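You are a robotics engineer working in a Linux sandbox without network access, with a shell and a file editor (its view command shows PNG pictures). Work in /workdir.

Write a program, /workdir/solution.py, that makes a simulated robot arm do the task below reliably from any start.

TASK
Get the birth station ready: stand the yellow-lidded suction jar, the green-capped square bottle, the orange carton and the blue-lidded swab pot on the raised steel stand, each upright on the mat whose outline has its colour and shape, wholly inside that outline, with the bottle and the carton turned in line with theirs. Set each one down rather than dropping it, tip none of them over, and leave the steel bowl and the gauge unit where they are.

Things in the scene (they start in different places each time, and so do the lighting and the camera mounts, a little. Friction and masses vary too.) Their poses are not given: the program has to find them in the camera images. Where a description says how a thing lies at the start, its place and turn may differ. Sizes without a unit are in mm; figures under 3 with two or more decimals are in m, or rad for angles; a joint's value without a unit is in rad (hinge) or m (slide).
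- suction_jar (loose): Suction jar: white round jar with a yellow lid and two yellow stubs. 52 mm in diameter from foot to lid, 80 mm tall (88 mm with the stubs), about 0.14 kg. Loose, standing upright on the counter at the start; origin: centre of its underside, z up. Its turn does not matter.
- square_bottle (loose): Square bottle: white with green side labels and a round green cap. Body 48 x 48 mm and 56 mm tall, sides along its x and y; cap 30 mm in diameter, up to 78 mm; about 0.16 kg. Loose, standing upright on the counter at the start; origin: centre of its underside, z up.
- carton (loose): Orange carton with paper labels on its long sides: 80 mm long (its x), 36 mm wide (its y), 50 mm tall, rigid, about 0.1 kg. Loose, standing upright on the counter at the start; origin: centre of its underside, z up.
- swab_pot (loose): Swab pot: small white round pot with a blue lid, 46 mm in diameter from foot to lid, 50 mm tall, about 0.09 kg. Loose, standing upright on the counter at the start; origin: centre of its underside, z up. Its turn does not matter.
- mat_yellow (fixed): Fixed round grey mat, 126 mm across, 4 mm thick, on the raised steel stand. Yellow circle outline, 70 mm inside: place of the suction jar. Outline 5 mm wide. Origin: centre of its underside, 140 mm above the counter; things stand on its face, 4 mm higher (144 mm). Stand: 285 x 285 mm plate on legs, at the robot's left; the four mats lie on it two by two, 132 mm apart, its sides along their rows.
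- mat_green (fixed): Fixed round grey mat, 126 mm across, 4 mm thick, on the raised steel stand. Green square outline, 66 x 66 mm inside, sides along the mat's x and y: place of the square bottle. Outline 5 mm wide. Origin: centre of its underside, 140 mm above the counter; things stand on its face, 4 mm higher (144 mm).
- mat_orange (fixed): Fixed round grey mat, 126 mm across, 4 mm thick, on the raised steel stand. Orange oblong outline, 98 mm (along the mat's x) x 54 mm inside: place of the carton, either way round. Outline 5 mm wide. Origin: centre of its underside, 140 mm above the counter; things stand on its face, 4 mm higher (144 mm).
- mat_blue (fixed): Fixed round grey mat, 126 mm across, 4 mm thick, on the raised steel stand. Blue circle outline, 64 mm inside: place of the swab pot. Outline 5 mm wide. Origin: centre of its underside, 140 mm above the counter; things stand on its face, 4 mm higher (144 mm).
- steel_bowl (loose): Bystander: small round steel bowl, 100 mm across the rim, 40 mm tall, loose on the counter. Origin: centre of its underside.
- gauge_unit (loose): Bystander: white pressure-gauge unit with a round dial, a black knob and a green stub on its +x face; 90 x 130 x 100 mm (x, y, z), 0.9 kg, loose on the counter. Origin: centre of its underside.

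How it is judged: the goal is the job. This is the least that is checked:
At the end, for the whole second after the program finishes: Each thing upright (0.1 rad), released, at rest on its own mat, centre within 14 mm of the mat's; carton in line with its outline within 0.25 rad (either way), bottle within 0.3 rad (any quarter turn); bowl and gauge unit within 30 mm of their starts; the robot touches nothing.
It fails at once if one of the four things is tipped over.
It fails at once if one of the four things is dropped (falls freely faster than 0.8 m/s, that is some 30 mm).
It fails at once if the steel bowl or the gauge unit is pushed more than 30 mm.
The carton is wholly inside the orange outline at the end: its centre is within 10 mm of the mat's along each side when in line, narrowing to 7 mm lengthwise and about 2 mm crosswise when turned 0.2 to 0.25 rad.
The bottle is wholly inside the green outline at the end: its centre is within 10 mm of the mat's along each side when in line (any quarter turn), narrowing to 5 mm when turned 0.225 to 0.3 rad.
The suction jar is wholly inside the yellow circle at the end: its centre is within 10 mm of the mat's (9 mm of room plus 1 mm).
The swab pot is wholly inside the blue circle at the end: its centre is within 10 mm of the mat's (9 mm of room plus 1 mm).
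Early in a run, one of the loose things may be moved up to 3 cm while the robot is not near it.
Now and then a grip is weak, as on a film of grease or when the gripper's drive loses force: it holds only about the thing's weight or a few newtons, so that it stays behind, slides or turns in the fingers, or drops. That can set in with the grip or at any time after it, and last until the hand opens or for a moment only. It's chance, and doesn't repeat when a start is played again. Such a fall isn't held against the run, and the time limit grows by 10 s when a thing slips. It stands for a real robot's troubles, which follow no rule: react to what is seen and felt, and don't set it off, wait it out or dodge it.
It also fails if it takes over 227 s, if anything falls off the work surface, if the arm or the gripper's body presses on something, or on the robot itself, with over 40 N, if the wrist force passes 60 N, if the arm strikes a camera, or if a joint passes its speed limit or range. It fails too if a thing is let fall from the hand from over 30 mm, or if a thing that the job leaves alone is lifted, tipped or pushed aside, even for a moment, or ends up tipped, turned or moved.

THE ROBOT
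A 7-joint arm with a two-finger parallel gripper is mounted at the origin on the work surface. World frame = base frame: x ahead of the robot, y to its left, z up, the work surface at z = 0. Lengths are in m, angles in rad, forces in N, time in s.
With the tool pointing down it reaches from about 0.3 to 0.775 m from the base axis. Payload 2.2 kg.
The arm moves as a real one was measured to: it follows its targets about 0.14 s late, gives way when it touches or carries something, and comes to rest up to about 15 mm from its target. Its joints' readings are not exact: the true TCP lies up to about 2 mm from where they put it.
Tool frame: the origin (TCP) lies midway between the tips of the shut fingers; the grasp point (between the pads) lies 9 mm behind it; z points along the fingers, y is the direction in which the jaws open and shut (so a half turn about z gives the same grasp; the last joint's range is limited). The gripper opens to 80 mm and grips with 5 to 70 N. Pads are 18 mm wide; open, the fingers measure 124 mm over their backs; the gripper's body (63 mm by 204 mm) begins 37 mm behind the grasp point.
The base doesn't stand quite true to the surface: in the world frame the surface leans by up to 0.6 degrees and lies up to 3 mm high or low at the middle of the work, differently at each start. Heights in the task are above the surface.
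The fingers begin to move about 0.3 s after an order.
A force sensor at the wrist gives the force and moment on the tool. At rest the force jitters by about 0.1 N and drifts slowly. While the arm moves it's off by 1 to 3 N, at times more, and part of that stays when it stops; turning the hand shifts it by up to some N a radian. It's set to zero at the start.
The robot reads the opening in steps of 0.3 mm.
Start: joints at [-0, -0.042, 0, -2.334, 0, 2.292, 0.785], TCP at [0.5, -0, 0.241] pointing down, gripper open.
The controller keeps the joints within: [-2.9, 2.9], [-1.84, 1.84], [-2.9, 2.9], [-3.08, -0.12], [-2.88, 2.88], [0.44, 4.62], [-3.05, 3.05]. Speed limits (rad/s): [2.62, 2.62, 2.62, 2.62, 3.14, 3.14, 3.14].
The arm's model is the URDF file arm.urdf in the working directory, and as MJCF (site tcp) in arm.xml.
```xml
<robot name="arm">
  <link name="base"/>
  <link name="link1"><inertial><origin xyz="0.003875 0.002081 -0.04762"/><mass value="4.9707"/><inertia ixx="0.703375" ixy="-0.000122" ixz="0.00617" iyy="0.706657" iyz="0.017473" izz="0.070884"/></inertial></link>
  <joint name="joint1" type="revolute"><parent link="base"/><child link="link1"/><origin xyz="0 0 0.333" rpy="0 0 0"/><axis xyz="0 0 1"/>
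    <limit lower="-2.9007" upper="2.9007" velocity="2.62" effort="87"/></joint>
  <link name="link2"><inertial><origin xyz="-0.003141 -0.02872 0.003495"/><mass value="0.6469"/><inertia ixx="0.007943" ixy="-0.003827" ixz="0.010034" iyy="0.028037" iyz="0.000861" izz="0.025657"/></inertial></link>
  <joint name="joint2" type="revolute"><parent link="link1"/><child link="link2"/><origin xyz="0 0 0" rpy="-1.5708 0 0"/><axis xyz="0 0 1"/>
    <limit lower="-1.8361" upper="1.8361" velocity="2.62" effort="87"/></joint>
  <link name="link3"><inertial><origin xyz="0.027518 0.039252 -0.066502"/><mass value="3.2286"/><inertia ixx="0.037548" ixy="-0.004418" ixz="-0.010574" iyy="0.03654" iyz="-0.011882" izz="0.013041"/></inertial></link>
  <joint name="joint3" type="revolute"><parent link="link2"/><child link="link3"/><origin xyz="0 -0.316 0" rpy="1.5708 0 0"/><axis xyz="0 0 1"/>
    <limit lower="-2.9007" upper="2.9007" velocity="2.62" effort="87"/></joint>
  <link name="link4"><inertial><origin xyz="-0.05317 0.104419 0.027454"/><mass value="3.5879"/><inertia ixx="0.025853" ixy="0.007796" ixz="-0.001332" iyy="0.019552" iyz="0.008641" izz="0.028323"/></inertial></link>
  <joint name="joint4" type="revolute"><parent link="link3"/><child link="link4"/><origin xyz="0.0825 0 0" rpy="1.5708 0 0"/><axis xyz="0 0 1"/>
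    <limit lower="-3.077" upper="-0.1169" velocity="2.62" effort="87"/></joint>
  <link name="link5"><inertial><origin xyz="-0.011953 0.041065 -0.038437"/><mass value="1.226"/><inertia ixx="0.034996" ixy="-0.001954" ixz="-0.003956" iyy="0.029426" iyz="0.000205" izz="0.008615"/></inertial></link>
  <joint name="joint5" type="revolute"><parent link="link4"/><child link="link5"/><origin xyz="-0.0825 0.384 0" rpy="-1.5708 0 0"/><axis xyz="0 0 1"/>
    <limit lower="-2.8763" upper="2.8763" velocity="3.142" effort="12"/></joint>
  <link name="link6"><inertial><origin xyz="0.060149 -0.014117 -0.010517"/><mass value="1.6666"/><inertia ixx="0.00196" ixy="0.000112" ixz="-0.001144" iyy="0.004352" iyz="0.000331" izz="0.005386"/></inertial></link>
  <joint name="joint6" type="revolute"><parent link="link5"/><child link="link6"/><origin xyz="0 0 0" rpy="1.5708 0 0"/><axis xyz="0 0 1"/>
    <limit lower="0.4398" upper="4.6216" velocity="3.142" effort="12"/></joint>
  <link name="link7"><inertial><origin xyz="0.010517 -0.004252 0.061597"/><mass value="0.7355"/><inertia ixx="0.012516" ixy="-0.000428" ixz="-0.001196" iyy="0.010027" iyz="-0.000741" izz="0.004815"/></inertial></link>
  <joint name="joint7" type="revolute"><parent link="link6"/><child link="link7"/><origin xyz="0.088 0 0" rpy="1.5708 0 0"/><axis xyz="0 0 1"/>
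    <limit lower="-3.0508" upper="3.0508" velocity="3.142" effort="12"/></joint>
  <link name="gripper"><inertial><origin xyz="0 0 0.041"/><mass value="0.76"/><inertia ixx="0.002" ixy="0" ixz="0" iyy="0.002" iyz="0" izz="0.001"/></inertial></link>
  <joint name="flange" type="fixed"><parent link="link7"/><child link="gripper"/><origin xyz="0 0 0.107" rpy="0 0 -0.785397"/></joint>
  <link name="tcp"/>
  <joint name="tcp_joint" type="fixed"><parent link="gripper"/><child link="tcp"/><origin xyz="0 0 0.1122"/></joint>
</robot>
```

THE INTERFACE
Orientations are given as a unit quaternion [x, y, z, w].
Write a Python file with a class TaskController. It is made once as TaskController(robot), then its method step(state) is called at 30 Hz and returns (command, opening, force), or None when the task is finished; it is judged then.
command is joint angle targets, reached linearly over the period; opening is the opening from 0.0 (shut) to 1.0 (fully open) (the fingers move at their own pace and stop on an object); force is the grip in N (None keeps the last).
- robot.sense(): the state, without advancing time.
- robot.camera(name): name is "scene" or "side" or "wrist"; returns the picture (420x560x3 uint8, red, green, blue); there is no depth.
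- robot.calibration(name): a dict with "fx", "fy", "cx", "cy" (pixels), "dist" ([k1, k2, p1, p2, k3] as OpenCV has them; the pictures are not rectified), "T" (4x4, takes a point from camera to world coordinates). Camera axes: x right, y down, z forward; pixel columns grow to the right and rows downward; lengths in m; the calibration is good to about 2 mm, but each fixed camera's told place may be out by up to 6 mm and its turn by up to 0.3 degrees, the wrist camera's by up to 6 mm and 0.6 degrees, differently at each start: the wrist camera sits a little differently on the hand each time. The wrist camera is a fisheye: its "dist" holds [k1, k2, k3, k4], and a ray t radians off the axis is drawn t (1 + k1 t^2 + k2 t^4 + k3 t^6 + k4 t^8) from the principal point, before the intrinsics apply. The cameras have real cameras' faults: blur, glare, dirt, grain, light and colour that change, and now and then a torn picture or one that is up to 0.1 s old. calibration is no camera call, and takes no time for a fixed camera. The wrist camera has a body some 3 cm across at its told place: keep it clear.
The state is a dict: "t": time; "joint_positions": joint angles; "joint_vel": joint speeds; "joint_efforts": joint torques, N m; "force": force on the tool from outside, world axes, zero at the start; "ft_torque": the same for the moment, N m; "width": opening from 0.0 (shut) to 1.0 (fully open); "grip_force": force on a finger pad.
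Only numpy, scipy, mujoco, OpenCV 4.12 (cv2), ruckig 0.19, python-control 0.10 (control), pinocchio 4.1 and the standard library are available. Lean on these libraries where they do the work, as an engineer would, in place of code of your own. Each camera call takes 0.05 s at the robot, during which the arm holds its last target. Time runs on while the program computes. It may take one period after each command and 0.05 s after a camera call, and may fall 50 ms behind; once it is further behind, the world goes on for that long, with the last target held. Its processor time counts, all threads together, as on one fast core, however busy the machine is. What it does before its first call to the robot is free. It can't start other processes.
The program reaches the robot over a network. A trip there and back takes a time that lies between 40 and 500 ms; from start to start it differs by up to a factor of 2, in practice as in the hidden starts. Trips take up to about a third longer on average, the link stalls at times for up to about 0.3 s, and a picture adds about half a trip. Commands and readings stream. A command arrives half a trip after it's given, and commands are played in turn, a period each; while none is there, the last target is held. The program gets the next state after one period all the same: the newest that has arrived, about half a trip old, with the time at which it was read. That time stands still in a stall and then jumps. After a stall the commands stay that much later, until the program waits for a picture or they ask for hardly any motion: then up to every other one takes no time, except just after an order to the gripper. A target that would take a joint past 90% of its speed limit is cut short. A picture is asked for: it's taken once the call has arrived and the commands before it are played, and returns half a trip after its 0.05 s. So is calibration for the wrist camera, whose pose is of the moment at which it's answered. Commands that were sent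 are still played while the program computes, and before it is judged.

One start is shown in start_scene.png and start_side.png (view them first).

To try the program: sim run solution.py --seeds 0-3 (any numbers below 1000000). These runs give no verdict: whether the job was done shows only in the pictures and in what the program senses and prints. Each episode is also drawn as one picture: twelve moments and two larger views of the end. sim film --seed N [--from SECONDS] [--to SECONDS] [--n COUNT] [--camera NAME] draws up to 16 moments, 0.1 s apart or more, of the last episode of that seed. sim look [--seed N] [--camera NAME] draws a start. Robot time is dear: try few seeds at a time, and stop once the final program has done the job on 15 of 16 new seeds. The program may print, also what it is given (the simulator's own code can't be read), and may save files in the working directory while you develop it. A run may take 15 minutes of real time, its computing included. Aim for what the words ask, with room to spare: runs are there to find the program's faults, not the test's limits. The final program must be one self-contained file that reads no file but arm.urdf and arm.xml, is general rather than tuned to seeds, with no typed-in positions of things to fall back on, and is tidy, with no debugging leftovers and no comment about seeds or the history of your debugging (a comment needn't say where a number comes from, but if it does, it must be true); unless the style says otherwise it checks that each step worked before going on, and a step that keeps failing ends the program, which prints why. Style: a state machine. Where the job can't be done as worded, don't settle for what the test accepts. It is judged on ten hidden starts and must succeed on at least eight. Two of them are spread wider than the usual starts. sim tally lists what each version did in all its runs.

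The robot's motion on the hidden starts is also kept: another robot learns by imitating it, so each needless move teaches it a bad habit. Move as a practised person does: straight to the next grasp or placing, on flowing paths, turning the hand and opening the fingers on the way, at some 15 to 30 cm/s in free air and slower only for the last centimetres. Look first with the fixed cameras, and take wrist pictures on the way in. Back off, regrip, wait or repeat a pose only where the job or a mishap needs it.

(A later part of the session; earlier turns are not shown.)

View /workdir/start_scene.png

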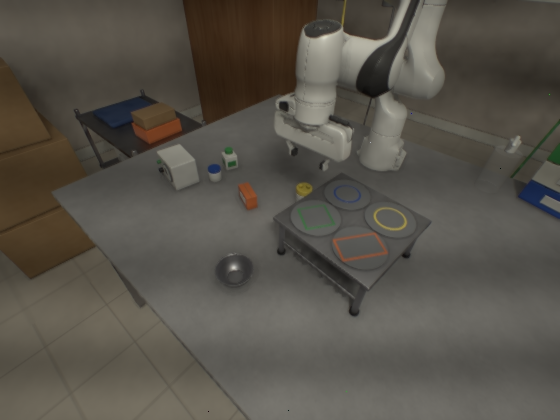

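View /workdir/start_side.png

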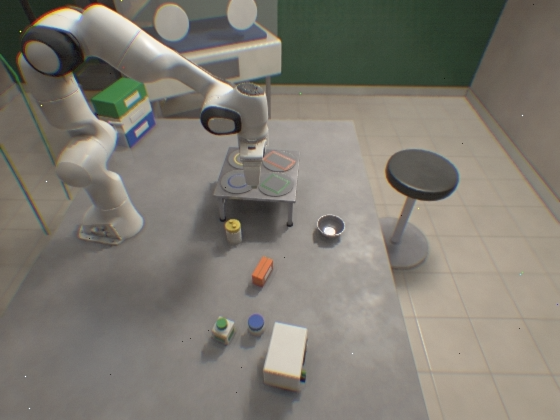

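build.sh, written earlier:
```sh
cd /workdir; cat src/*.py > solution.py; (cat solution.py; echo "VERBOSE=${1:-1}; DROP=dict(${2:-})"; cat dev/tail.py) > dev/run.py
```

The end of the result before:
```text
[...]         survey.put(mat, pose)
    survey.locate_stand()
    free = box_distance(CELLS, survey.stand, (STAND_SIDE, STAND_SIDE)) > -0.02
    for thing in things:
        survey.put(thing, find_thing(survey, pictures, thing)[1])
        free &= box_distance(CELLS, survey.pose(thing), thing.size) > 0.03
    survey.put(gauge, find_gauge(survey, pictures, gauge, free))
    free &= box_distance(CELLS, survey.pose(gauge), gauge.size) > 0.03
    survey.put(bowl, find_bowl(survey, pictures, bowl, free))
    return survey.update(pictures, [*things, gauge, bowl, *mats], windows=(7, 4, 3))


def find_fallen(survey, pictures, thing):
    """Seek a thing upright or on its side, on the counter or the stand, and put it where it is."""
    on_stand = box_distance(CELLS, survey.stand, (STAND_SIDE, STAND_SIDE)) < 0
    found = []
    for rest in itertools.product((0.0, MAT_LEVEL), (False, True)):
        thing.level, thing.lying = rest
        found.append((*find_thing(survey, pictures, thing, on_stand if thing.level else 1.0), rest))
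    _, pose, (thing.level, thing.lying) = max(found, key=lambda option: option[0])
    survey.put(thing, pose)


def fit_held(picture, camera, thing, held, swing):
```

```bash
cd /workdir && sh dev/build.sh 0 && wc -l solution.py && cat dev/build.sh dev/tail.py dev/sub.py && sed -n 1,620p solution.py
```

```bash
cd /workdir && sed -n 620,1180p solution.py
```

```bash
cd /workdir && sed -n 1180,1760p solution.py
```

```text
1758 solution.py
cd /workdir; cat src/*.py > solution.py; (cat solution.py; echo "VERBOSE=${1:-1}; DROP=dict(${2:-})"; cat dev/tail.py) > dev/run.py


import pickle,os,time
np.set_printoptions(precision=1,suppress=True,linewidth=200)
_Base=TaskController
class _Rob:
    def __init__(s,r,c): s.r=r; s.c=c
    def sense(s): return s.r.sense()
    def calibration(s,n): return s.r.calibration(n)
    def camera(s,n): return s.r.camera(n)
class TaskController(_Base):
    def __init__(s,robot):
        s.log=[];s.pics=[];s.cur='';s.events=[]
        super().__init__(robot)
        for st in State:
            n='on_'+st.name.lower()
            if hasattr(s,n): setattr(s,n,s.wrapst(st.name,getattr(s,n)))
    def wrapst(s,name,f):
        def g():
            s.cur=name; t0=s.sensed['t']
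            r=yield from f()
            j=getattr(s,'job',None); x=''
            if j is not None:
                x='%-13s room %3.0f err %s w %.1f gf %.0f F %s'%(j.thing.name,j.room*1000,(poses_of(s.hand())-s.target)*1000,s.width*1000,s.sensed['grip_force'],s.sensed['force'])
                if name=='APPROACH' and j.grip.cost: x+=' GRIP lean %.2f h %.3f sh %.3f tw %.2f slide %.2f'%(j.grip.lean,j.grip.height,j.grip.shift,j.grip.twist,j.slide)
                if name=='CARRY': D=s.held@j.grip.holding; x+=' held %s %s'%((s.held[:3,3]-np.linalg.inv(j.grip.holding)[:3,3])*1000,Rotation.from_matrix(D[:3,:3]).as_rotvec()*1000)
                if name in('RELEASE','INSPECT'):
                    for t in ([j.thing] if name=='RELEASE' else s.things):
                        d=s.survey.pose(t)-s.survey.pose(t.mat); d[2]=wrap(d[2],t.period) if t.period else 0; x+=' | %s'%(d*1000)
                if name=='SEARCH': x+=' found '+str([(t.name,t.level,t.lying,(s.survey.pose(t)*1000).round().tolist()) for t in s.todo])
                if name=='INSPECT': x+='\n   cal %s %s'%(s.survey.x[:3]*1000,s.survey.x[21:27]*1000)
            s.events.append((len(s.log),name))
            if VERBOSE or 'GRIP lean' in x or name in('INSPECT','SEARCH') : print('%5.1f %-8s>%-8s %s'%(s.sensed['t'],name,r.name,x))
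            return r
        return g
    def look(s,c):
        p=super().look(c); s.pics.append(dict(n=len(s.log),state=s.cur,cam=c,rgb=p.rgb,cal=p.calibration,T=p.told_pose,sensed=s.sensed,x=s.survey.x.copy(),P=s.survey.P.copy(),thing=getattr(s.job,'thing',s.bowl).name,held=s.held,hand=s.hand(),lying=[b.lying for b in s.things],levels=[b.level for b in s.things])); return p
    def step(s,st):
        t=time.process_time()
        try: r=super().step(st)
        except Exception:
            import traceback; print(traceback.format_exc()); r=None
        if r is not None and DROP and s.cur=='CARRY' and s.job.thing.name in DROP:
            k=s.__dict__.setdefault('dropped',{}); n=s.job.thing.name
            if n not in k and s.target[2]-s.job.take[2]>DROP[n]: k[n]=0
            if n in k and k[n]<5: k[n]+=1; r=(r[0],s.gripped_width/.08+.1,r[2])
        if r is None:
            g=np.array([(l['st']['t'],l['st']['grip_force']) for l in s.log if l['state'] in('CARRY','SET_DOWN')]).reshape(-1,2); w=g[g[:,1]<30]
            if len(w): print('weak drive',w[[0,-1],0],len(w),w[:,1].min())
            fn='data/r_%d.pkl'%os.getpid(); pickle.dump(dict(log=s.log,pics=s.pics,events=s.events,x=s.survey.x),open(fn,'wb')); print(fn)
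        else: s.log.append(dict(st=st,cmd=r[0],op=r[1],target=s.target.copy(),hand=poses_of(s.hand()),cpu=time.process_time()-t,state=s.cur))
        return r
def sub(f,*pairs):
    s=open(f).read()
    for a,b in pairs:
        assert a in s,(f,a); s=s.replace(a,b)
    open(f,'w').write(s)
"""Birth station: stand four things on their mats on the raised stand.

The three cameras are fused in one filter (Survey) that fits the known shapes to edges in the
pictures and estimates, along with the poses, the cameras' mounting errors and the counter's lean.
A planner picks the order of work and grips that leave the hand room. A state machine
(TaskController) looks at, grips, carries, sets down and checks each thing.

Positions are in the counter's frame (the world frame, levelled to the counter) unless said
otherwise. A body's pose is (x, y, yaw). A hand pose is (x, y, z, yaw, lean) of the TCP: the hand
frame has z up the back of the hand, x towards the camera and y along the jaws, and leans about y.
"""
import itertools
from collections import Counter, deque
from dataclasses import dataclass, field
from enum import Enum, auto

import cv2
import mujoco
import numpy as np
import ruckig
from scipy.ndimage import gaussian_filter1d, maximum_filter1d
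from scipy.spatial.transform import Rotation

cv2.setNumThreads(1)

DT = 1 / 30
UP = np.array([0.0, 0.0, 1.0])

STAND_SIDE = 0.285
PLATE_LEVEL = 0.140
MAT_LEVEL = 0.144
MAT_PITCH = 0.132
WORK_AREA = (0.2, 0.94, -0.68, 0.62)  # x and y limits of the search for things


class GiveUp(Exception):
    """The job can't go on."""


def frame(position=(0, 0, 0), rotvec=(0, 0, 0)):
    """4x4 transform from a translation and a rotation vector."""
    T = np.eye(4)
    T[:3, :3] = Rotation.from_rotvec(rotvec).as_matrix()
    T[:3, 3] = position
    return T


def frames(poses):
    """Transforms of hand poses (..., 5)."""
    poses = np.asarray(poses, float)
    yaw, lean = poses[..., 3], poses[..., 4]
    cy, sy, cl, sl = np.cos(yaw), np.sin(yaw), np.cos(lean), np.sin(lean)
    T = np.zeros(poses.shape[:-1] + (4, 4))
    T[..., 0, 0], T[..., 0, 1], T[..., 0, 2] = cy * cl, -sy, cy * sl
    T[..., 1, 0], T[..., 1, 1], T[..., 1, 2] = sy * cl, cy, sy * sl
    T[..., 2, 0], T[..., 2, 2] = -sl, cl
    T[..., :3, 3], T[..., 3, 3] = poses[..., :3], 1
    return T


def poses_of(T):
    """Hand poses of transforms (..., 4, 4) whose y is level."""
    yaw, lean = np.arctan2(-T[..., 0, 1], T[..., 1, 1]), np.arctan2(-T[..., 2, 0], T[..., 2, 2])
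    return np.concatenate([T[..., :3, 3], yaw[..., None], lean[..., None]], -1)


def apply(T, points):
    return points @ np.swapaxes(T[..., :3, :3], -1, -2) + T[..., None, :3, 3]


def raised(pose, height):
    return pose + (0, 0, height, 0, 0)


def wrap(angle, period=2 * np.pi):
    return (angle + period / 2) % period - period / 2


def turned(xy, angle):
    """Plane vectors turned by an angle; both broadcast."""
    c, s = np.cos(angle), np.sin(angle)
    return np.stack([c * xy[..., 0] - s * xy[..., 1], s * xy[..., 0] + c * xy[..., 1]], -1)


def box_distance(points, pose, size):
    """Signed distance in the plane to a rectangle."""
    x, y = points[..., 0] - float(pose[0]), points[..., 1] - float(pose[1])
    c, s = float(np.cos(pose[2])), float(np.sin(pose[2]))
    return corner_distance(np.abs(c * x + s * y) - size[0] / 2, np.abs(c * y - s * x) - size[1] / 2)


def corner_distance(a, b):
    """Signed distance to a right-angled corner, given those to its two sides."""
    return np.sqrt(np.maximum(a, 0) ** 2 + np.maximum(b, 0) ** 2) + np.minimum(np.maximum(a, b), 0)


# ---------------------------------------------------------------------------------------------
# Shapes: sample points on the edges that a camera can see
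# ---------------------------------------------------------------------------------------------

YELLOW, GREEN, ORANGE, BLUE, GREY = range(5)  # picture channels; GREY is brightness
# Kinds of edge: a solid's silhouette, a patch's border, a painted line, a fold seen from close by.
SOLID, PATCH, LINE, FOLD = range(4)
LINE_WIDTH = 0.005

EDGE = np.dtype([("point", float, 3), ("tangent", float, 3), ("inside", float, 3),
                 ("face_a", float, 3), ("face_b", float, 3), ("channel", int), ("kind", int)])


def edges(point, tangent, inside, face_a, face_b, channel, kind):
    out = np.zeros(len(point), EDGE)
    for name, value in zip(EDGE.names, (point, tangent, inside, face_a, face_b, channel, kind)):
        out[name] = value
    return out


def spokes(count):
    angle = np.arange(count) * 2 * np.pi / count
    return np.c_[np.cos(angle), np.sin(angle), np.zeros(count)]


def cylinder(radius, bottom, top, channel, count=32):
    out, middle = spokes(count), UP * (bottom + top) / 2
    return np.concatenate([
        edges(out * radius + UP * z, np.cross(UP, out), middle, UP * side, out, channel, SOLID)
        for z, side in ((bottom, -1), (top, 1))])


def lidded_pot(radius, lid_bottom, top, channel):
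    """Coloured lid on a white body, of which the foot and the sides show."""
    out = spokes(48)
    left, right = (apply(frame(rotvec=UP * side * np.pi / 48), out) for side in (-1, 1))
    heights = [*np.linspace(0.006, lid_bottom - 0.006, 4), lid_bottom + 0.003, lid_bottom + 0.007]
    sides = [edges(out * radius + UP * z, UP, UP * z, left, right,
                   channel if z > lid_bottom else GREY, SOLID) for z in heights]
    foot = cylinder(radius - 0.001, 0, lid_bottom, GREY, 16)[:16]
    return np.concatenate([cylinder(radius, lid_bottom, top, channel), foot, *sides])


def box(size, channel, count=6, kind=SOLID):
    half, axes, parts = np.array(size) / 2, np.eye(3), []
    middle, along = UP * half[2], np.linspace(-0.75, 0.75, count)[:, None]
    for i, j, k in ((0, 1, 2), (1, 2, 0), (2, 0, 1)):
        for a, b in itertools.product((axes[j], -axes[j]), (axes[k], -axes[k])):
            points = middle + (a + b + along * axes[i]) * half
            parts.append(edges(points, axes[i], middle, a, b, channel, kind))
    return np.concatenate(parts)


def rectangle(middle, u, v, channel, kind, count):
    """Flat rectangle with half sides u and v, facing along u x v."""
    normal = np.cross(u, v) / np.linalg.norm(np.cross(u, v))
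    along = np.linspace(-0.7, 0.7, count)[:, None]
    return np.concatenate([
        edges(middle + a + along * b, b / np.linalg.norm(b), middle, normal, normal, channel, kind)
        for a, b in ((u, v), (-u, v), (v, u), (-v, u))])


def ring(radius, height, channel, kind, count=36):
    out = spokes(count)
    return edges(out * radius + UP * height, np.cross(UP, out), UP * height, UP, UP, channel, kind)


# The solids' edges are rounded, so the sizes that show in pictures are a little under the true ones.

def bottle_edges():
    labels = [rectangle(out * 0.0243 + UP * 0.028, np.cross(UP, out) * 0.017, UP * 0.0125,
                        GREEN, PATCH, 3) for out in spokes(4)]
    cap = cylinder(0.0146, 0.0622, 0.078, GREEN, 24)
    cap["kind"][:24], cap["face_a"][:24] = PATCH, 0.55 * spokes(24) + 0.83 * UP  # on the shoulder
    return np.concatenate([cap, box((0.047, 0.047, 0.056), GREY, 4), *labels])


def carton_edges():
    size = (0.080, 0.036, 0.050)
    return np.concatenate([box(size, ORANGE), box(size, GREY, kind=FOLD)])


# ---------------------------------------------------------------------------------------------
# The things and the ways to grip them
# ---------------------------------------------------------------------------------------------

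GRASP_DEPTH = 0.009  # from the TCP back to the grasp point
FULL_OPENING = 0.080
PAD = 0.018
WEDGED = 0.36  # closing jaws square a thing up to about this angle
LEANS = np.radians([0, -15, 15, -30, 30, -45, 45, -58, 58])


@dataclass
class Grip:
    """A way to hold a thing: where the grasp point lies in its frame, and the hand's turn."""
    width: float
    height: float
    lean: float
    cost: float = 0.0  # 0 for the plain grip; the others are for tight places
    shift: float = 0.0  # along the thing's x
    turn: float = 0.0
    twist: float = 0.0  # further turn of the open hand, askew to the thing's sides

    def __post_init__(self):
        self.cost += 2 * abs(self.lean) + 20 * abs(self.shift) + 5 * abs(self.twist)
        self.opening = FULL_OPENING if self.twist else min(FULL_OPENING, self.width + 0.026)
        self.taking = self.hand_frame(self.twist)
        self.holding = self.hand_frame(np.clip(self.twist, -WEDGED, WEDGED))

    def hand_frame(self, twist):
        """The hand's frame in the thing's."""
        grasp = frames((self.shift, 0, self.height, self.turn + twist, self.lean))
        return grasp @ frames((0, 0, -GRASP_DEPTH, 0, 0))

    def twist_at(self, width):
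        """The twist that is left when the jaws have stopped at a width."""
        twists = np.linspace(0, self.twist, 12)
        return np.interp(width, self.width / np.cos(twists) + PAD * np.abs(np.tan(twists)), twists)


def lying_grips(thing):
    """From straight above, on a thing that lies with its top to the side."""
    return [Grip(thing.size[1], 0.4 * thing.size[2], side * np.pi / 2) for side in (-1, 1)]


def jar_grips():
    return [Grip(0.052, 0.065 if lean else 0.063, lean) for lean in LEANS]


def pot_grips():
    return [Grip(0.046, height, lean, cost) for height, cost in ((0.032, 0), (0.042, 0.5))
            for lean in LEANS]


def bottle_grips():
    by_body = [Grip(0.048, 0.050 if lean else 0.048, lean) for lean in LEANS]
    by_cap = [Grip(0.030, 0.073, lean, 1.5, turn=turn) for lean in LEANS
              for turn in np.radians(np.arange(0, 90, 15))]
    return by_body + by_cap


def carton_grips():
    grips = [Grip(0.036, 0.033, 0.0)]
    for lean, shift, twist in itertools.product(LEANS, (-0.022, 0, 0.022),
                                                np.radians([0, -18, 18, -35, 35])):
        # The palm, 37 mm behind the grasp point, has to clear the carton's top corner.
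        corner = 0.011 * np.cos(lean) + 0.040 * abs(np.sin(lean)) - shift * np.sin(lean)
        if corner < 0.031 and (abs(twist) < 0.4 or shift * lean >= 0):
            grips.append(Grip(0.036, 0.039, lean, 0.3, shift * (0.7 if twist else 1), twist=twist))
    return grips


@dataclass(eq=False)
class Body:
    """Something that the cameras locate. Its x, y and yaw are kept by the Survey."""
    name: str
    edges: np.ndarray
    size: tuple = (0, 0, 0)  # of the box or cylinder that holds it, upright
    period: float = 0.0  # turn about its own z after which it looks the same; 0 if it is round
    channel: int = GREY
    level: float = 0.0  # height of what it rests on
    lying: bool = False  # on its side
    mass: float = 0.0
    mat: "Body" = None
    grips: list = field(default_factory=list)

    @property
    def yaw_period(self):
        return 2 * np.pi if self.lying else self.period

    @property
    def extent(self):
        length, width, height = self.size
        if not self.lying:
            return self.size
        return (height, width, length) if length == width else (length, height, width)

    def frame(self, pose):
        T = frames((pose[0], pose[1], self.level, pose[2], 0))
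        if not self.lying:
            return T
        # An oblong thing lies on its long side, any other with its top towards its yaw.
        axis = (0, 1, 0) if self.size[0] == self.size[1] else (1, 0, 0)
        tipped = frame(UP * self.extent[2] / 2, np.multiply(axis, np.pi / 2))
        return T @ tipped @ frame(-UP * self.size[2] / 2)


def make_bodies():
    """The four things (each with its mat), the gauge unit and the bowl."""
    def mat(name, outline, inside, period):
< truncated lines 347-393 >
... def __init__(self, camera, rgb, calibration, told_pose):
        self.camera, self.calibration, self.told_pose = camera, calibration, told_pose
        self.height, self.width = rgb.shape[:2]
        image = cv2.GaussianBlur(cv2.medianBlur(rgb, 3) if camera == "side" else rgb, (0, 0), 0.6)
        image = image.astype(np.float32) + 1

        counter = grid(0.3, 0.8, -0.4, 0.4, 0.02).reshape(-1, 2)
        uv, seen = self.project(apply(np.linalg.inv(told_pose), np.c_[counter, 0 * counter[:, 0]]))
        grey = np.r_[sample(image, uv[None])[0, seen], image[::40, ::40].reshape(-1, 3)]
        tint = grey.min(1) / grey.max(1)
        grey = grey[tint >= min(0.6, np.percentile(tint, 75))]
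        gains = np.median(grey.mean(1, keepdims=True) / grey, axis=0)
        mix = np.array([[1, -0.5, -0.5], [0, 0.866, -0.866], [1 / 3, 1 / 3, 1 / 3]]) * gains
        a, b, light = cv2.split(cv2.transform(image, mix))
        chroma, hue = cv2.cartToPolar(a, b, angleInDegrees=True)
        ambient = cv2.blur(light, (41, 41)) + 12
        chroma /= ambient
        hue = cv2.convertScaleAbs(hue, alpha=0.5)
        self.channels = [chroma * cv2.LUT(hue, response) for response in HUE_RESPONSES]
        self.channels.append(light / ambient)
        self.light = light / float(np.median(grey))
        self.rgb = rgb

    def project(self, points):
        """Pixels of points given in the camera's frame, and which of them are in view."""
        c, k = self.calibration, self.calibration["dist"]
        x, y, z = points[..., 0], points[..., 1], points[..., 2]
        if self.camera == "wrist":
            r = np.hypot(x, y) + 1e-9
            t = np.arctan2(r, z)
            t2 = t * t
            scale = t * (1 + t2 * (k[0] + t2 * (k[1] + t2 * (k[2] + t2 * k[3])))) / r
            u, v, ahead = x * scale, y * scale, t < 1.3
        else:
            x, y = x / z, y / z
            r2 = x * x + y * y
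            scale = 1 + r2 * (k[0] + r2 * (k[1] + r2 * k[4]))
            u = x * scale + 2 * k[2] * x * y + k[3] * (r2 + 2 * x * x)
            v = y * scale + 2 * k[3] * x * y + k[2] * (r2 + 2 * y * y)
            ahead = (z > 0) & (r2 < 1.7)
        u, v = c["fx"] * u + c["cx"], c["fy"] * v + c["cy"]
        seen = ahead & (u > 3) & (u < self.width - 4) & (v > 3) & (v < self.height - 4)
        if self.camera == "wrist":
            seen &= v < 311 - 7e-4 * (u - 280) ** 2  # the gripper's body fills the rest
        return np.stack([u, v], -1), seen


def behind_stand(points, camera_pose, stand):
    """Which points the stand's plate hides from a camera."""
    eye = camera_pose[:3, 3]
    if stand is None or eye[2] < PLATE_LEVEL:
        return np.zeros(points.shape[:-1], bool)
    share = (eye[2] - PLATE_LEVEL) / np.maximum(eye[2] - points[..., 2:], 1e-6)
    crossing = eye + share * (points - eye)
    return (share[..., 0] < 1) & (box_distance(crossing, stand, (STAND_SIDE, STAND_SIDE)) < 0.003)


class Contour:
    """The edges of a body as one picture should show them, given both poses in a common frame."""

    def __init__(self, picture, camera_pose, body_edges, body_pose, stand=None):
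        self.picture = picture
        to_camera = np.linalg.inv(camera_pose) @ body_pose
        ray = np.linalg.inv(to_camera)[:3, 3] - body_edges["point"]
        distance = np.linalg.norm(ray, axis=1)
        a, b = (np.sum(ray * body_edges[face], 1) / distance for face in ("face_a", "face_b"))
        kind = body_edges["kind"]
        facing = (np.minimum(a, b) > 0.15) & ((kind != FOLD) | (distance < 0.13))
        shown = body_edges[np.where(kind == SOLID, a * b < 0, facing)]
        local = apply(to_camera, shown["point"])
        uv, seen = picture.project(local[:, None] + np.r_[np.zeros((1, 3)), np.eye(3) * 1e-4])
        keep = seen[:, 0] & ~behind_stand(apply(body_pose, shown["point"]), camera_pose, stand)
        shown, uv = shown[keep], uv[keep]
        self.expected = len(keep)
        self.channel, self.kind, self.uv = shown["channel"], shown["kind"], uv[:, 0]
        self.points = apply(body_pose, shown["point"])
        # pixels moved per metre, by axis of the common frame
        self.flow = ((uv[:, 1:] - uv[:, :1]) / 1e-4).transpose(0, 2, 1) @ camera_pose[:3, :3].T

        tangent = shown["tangent"] @ body_pose[:3, :3].T
        outward = self.points - apply(body_pose, shown["inside"])
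        outward -= tangent * np.sum(outward * tangent, 1, keepdims=True)
        outward /= np.linalg.norm(outward, axis=1, keepdims=True)
        normal = np.einsum("nij,nj->ni", self.flow, tangent)[:, ::-1] * (1, -1)
        normal /= np.linalg.norm(normal, axis=1, keepdims=True) + 1e-9
        gradient = np.einsum("ni,nij->nj", normal, self.flow)
        across = np.sum(gradient * outward, 1)
        self.normal = normal * np.sign(across)[:, None]
        self.gradient = gradient * np.sign(across)[:, None]
        self.half_width = np.where(self.kind == LINE, np.abs(across) * LINE_WIDTH / 2, 0)

    def contrast(self, uv, reach):
        """How much like its edge each sample looks at pixels uv (sample, try, 2)."""
        out = np.zeros(uv.shape[:2], np.float32)
        for channel in np.unique(self.channel):
            rows = self.channel == channel
            image, at, normal = self.picture.channels[channel], uv[rows], self.normal[rows, None]
            if self.kind[rows][0] == LINE:
                inner = np.maximum(self.half_width[rows] - 1, 0)[:, None, None] * normal
                outer = inner + (reach + 1.5) * normal
                out[rows] = (sample(image, at - inner) + sample(image, at + inner)
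                             - sample(image, at - outer) - sample(image, at + outer))
            else:
                step = sample(image, at - reach * normal) - sample(image, at + reach * normal)
                out[rows] = np.abs(step) if channel == GREY else step
        return out

    def match(self, shifts, reach):
        """Score from 0 to 1 for each of the shifts (try, axes) of the body."""
        if len(self.uv) == 0:
            return np.zeros(len(shifts))
        uv = self.uv[:, None] + (self.flow[:, :, :shifts.shape[1]] @ shifts.T).transpose(0, 2, 1)
        contrast = self.contrast(uv, reach)
        contrast /= np.abs(contrast) + 0.15
        weight = np.where(self.channel == GREY, 0.5, 1.0)
        return weight @ contrast / weight.sum() * len(self.uv) / self.expected

    def measure(self, window):
        """Distance in pixels from each sample to the edge found near it, and the trust in it."""
        if len(self.uv) == 0:
            return np.zeros(0), np.zeros(0)
        steps = np.arange(-window, window + 0.1, 0.5)
        contrast = self.contrast(self.uv[:, None] + steps[:, None] * self.normal[:, None], 1.0)
        contrast = gaussian_filter1d(contrast, 1.0, axis=1, mode="nearest")
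        best = np.argmax(contrast * (1 - 0.4 * (steps / window) ** 2), 1)
        rows = np.arange(len(best))
        for _ in range(2):
            best = np.clip(best, 1, len(steps) - 2)
            best += np.argmax([contrast[rows, best + i] for i in (-1, 0, 1)], 0) - 1
        inner = np.clip(best, 1, len(steps) - 2)
        left, peak, right = (contrast[rows, inner + i] for i in (-1, 0, 1))
        fine = np.clip(0.5 * (right - left) / np.maximum(2 * peak - left - right, 1e-6), -1, 1)
        trust = np.clip((peak - 0.04) / 0.12, 0, 1) * (best == inner)
        shrink = 0.25 * (self.kind != LINE)  # blur and the hue test trim a patch's border
        return steps[inner] + 0.5 * fine + shrink, trust


# ---------------------------------------------------------------------------------------------
# Survey: where everything is
# ---------------------------------------------------------------------------------------------

class Survey:
    """Iterated Kalman filter over the bodies' poses, the cameras' errors and the counter's lean."""

    COUNTER, JOINTS = slice(0, 3), slice(3, 9)
    CAMERA = {"scene": slice(9, 15), "side": slice(15, 21), "wrist": slice(21, 27)}
    PIVOT = np.array([0.55, 0.0, 0.0])
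    JOINTS_SIGMA = [0.0006] * 3 + [0.0015] * 3  # the wrist camera's pose error, new each picture
    LOOSE_SIGMA = [0.02, 0.02, 0.3]

    def __init__(self, bodies):
        self.slot = {body: slice(27 + 3 * i, 30 + 3 * i) for i, body in enumerate(bodies)}
        sigma = np.r_[0.002, 0.005, 0.005, self.JOINTS_SIGMA,
                      [0.003] * 3, [0.003] * 3, [0.003] * 3, [0.003] * 3, [0.003] * 3, [0.006] * 3,
                      self.LOOSE_SIGMA * len(bodies)]
        self.x, self.P = np.zeros(len(sigma)), np.diag(sigma ** 2)
        self.stand = None  # its pose, once the mats are found

    def pose(self, body):
        return self.x[self.slot[body]].copy()

    def forget(self, slot, value, sigma):
        self.x[slot] = value
        self.P[slot, :] = self.P[:, slot] = 0
        self.P[slot, slot] = np.diag(np.square(sigma))

    def put(self, body, pose):
        self.forget(self.slot[body], pose, self.LOOSE_SIGMA)

    def locate_stand(self):
        places = np.array([self.pose(body.mat)[:2] for body in self.slot if body.mat])
        middle = places.mean(0)
        self.stand = np.r_[middle, np.angle(-np.sum(((places - middle) @ (1, 1j)) ** 4)) / 4]

    def counter(self):
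        """Transform from the counter's frame to the world."""
        height, roll, pitch = self.x[self.COUNTER]
        return frame(self.PIVOT + UP * height, (roll, pitch, 0)) @ frame(-self.PIVOT)

    def camera_pose(self, picture):
        error = self.x[self.CAMERA[picture.camera]]
        if picture.camera == "wrist":
            error = error + self.x[self.JOINTS]
        return np.linalg.inv(self.counter()) @ picture.told_pose @ frame(error[:3], error[3:])

    def contour(self, picture, body, pose):
        return Contour(picture, self.camera_pose(picture), body.edges, body.frame(pose), self.stand)

    def search(self, pictures, body, pose, span, step, turns=(0.0,), reach=2.0):
        """Best score and pose on a grid about a pose."""
        shifts = grid(-span, span + step / 2, -span, span + step / 2, step).reshape(-1, 2)
        views = [(picture, self.camera_pose(picture)) for picture in pictures]
        best = (-np.inf, pose)
        for turn in turns if body.yaw_period else (0.0,):
            tried = pose + (0, 0, turn)
            score = sum(Contour(*view, body.edges, body.frame(tried), self.stand).match(shifts, reach)
                        for view in views)
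            i = np.argmax(score)
            if score[i] > best[0]:
                best = (score[i], tried + np.r_[shifts[i], 0])
        return best

    def rows(self, picture, body, window):
        """Jacobian, misfit in pixels, trust, weight and tolerance of a body's edge samples in a picture."""
        pose, camera = self.pose(body), self.camera_pose(picture)
        contour = self.contour(picture, body, pose)
        misfit, trust = contour.measure(window)
        g, points = contour.gradient, contour.points
        J = np.zeros((len(g), len(self.x)))
        J[:, self.slot[body]] = np.c_[g[:, :2], np.cross(points - np.r_[pose[:2], 0], g)[:, 2]
                                      * (body.yaw_period > 0)]
        J[:, self.COUNTER] = np.c_[g[:, 2], np.cross(points - self.PIVOT, g)[:, :2]]
        J[:, self.CAMERA[picture.camera]] = -np.c_[
            g @ camera[:3, :3], np.cross(points - camera[:3, 3], g) @ camera[:3, :3]]
        if picture.camera == "wrist":
            J[:, self.JOINTS] = J[:, self.CAMERA["wrist"]]
        # An edge's error is partly in pixels and partly in the model; neighbours share it.
        variance = 0.7 ** 2 + (0.0006 * np.linalg.norm(g, axis=1)) ** 2
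        variance *= np.where(contour.channel == GREY, 25, np.where(contour.kind == LINE, 2, 4))
        return J, misfit, trust, 1 / variance, np.maximum(1.5, 0.0015 * np.linalg.norm(g, axis=1))

    def update(self, pictures, bodies, windows=(6, 4, 3)):
        """Fit the bodies to the pictures, seeking edges within ever fewer pixels.

        Returns for each body the share of its edge samples that fit, in its best picture.
        """
        self.forget(self.JOINTS, 0, self.JOINTS_SIGMA)
        prior, information = self.x.copy(), np.linalg.inv(self.P)
        pairs = list(itertools.product(pictures, bodies))
        for window in windows:
            parts = [self.rows(picture, body, window) for picture, body in pairs]
            J, misfit, trust, weight, _ = (np.concatenate(column) for column in zip(*parts))
            change = np.zeros_like(prior)
            for scale in (window / 2, window / 3, window / 3):
                w = weight * trust / (1 + ((misfit - J @ change) / scale) ** 2)
                H = information + (J.T * w) @ J
                change = np.linalg.solve(H, J.T @ (w * misfit) + information @ (prior - self.x))
            self.x += change
        self.P = np.linalg.inv(H)
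        self.locate_stand()
        share = dict.fromkeys(bodies, 0.0)
        for (_, body), (J, misfit, trust, _, tolerance) in zip(pairs, parts):
            fits = (np.abs(misfit - J @ change) < tolerance) & (trust > 0.3)
            share[body] = max(share[body], fits.sum() / max(len(fits), 20))
        return share

    def overhead(self, picture, image, cells, height):
        """An image of a picture redrawn on a level grid."""
        points = np.dstack([cells, np.full(cells.shape[:2], height)])
        camera = self.camera_pose(picture)
        uv, seen = picture.project(apply(np.linalg.inv(camera), points).astype(np.float32))
        return sample(image, uv) * (seen & ~behind_stand(points, camera, self.stand))


CELL = 0.004
CELLS = grid(*WORK_AREA, CELL)


def peaks(score, count, spacing=0.04):
    """Positions of the highest separate peaks of a score on CELLS."""
    score, found = score.copy(), []
    for _ in range(count):
        row, column = np.unravel_index(np.argmax(score), score.shape)
        found.append(CELLS[row, column])
        cv2.circle(score, (int(column), int(row)), int(spacing / CELL), float(score.min()), -1)
    return found


def all_turns(body, step):
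    return np.arange(0, body.yaw_period, step) if body.yaw_period else (0.0,)


def polish(survey, pictures, body, places, span, turn_step=0.15):
    """Best score and pose of a body near any of the places, at any turn."""
    turns = all_turns(body, turn_step)
    _, pose = max((survey.search(pictures, body, np.r_[place, 0], span, span / 5, turns, 2.5)
                   for place in places), key=lambda found: found[0])
    return survey.search(pictures, body, pose, 0.006, 0.002, np.linspace(-1, 1, 5) * turn_step)


def find_mats(survey, pictures, mats):
    """Poses of the four outlines, sought together as the corners of a square."""
    radius = np.linalg.norm(grid(-0.072, 0.074, -0.072, 0.074, CELL), axis=-1)
    scores = []
    for mat in mats:
        reach = np.linalg.norm(mat.edges["point"], axis=1)
        band = (radius > reach.min() - 0.005) & (radius < reach.max() + 0.005)
```

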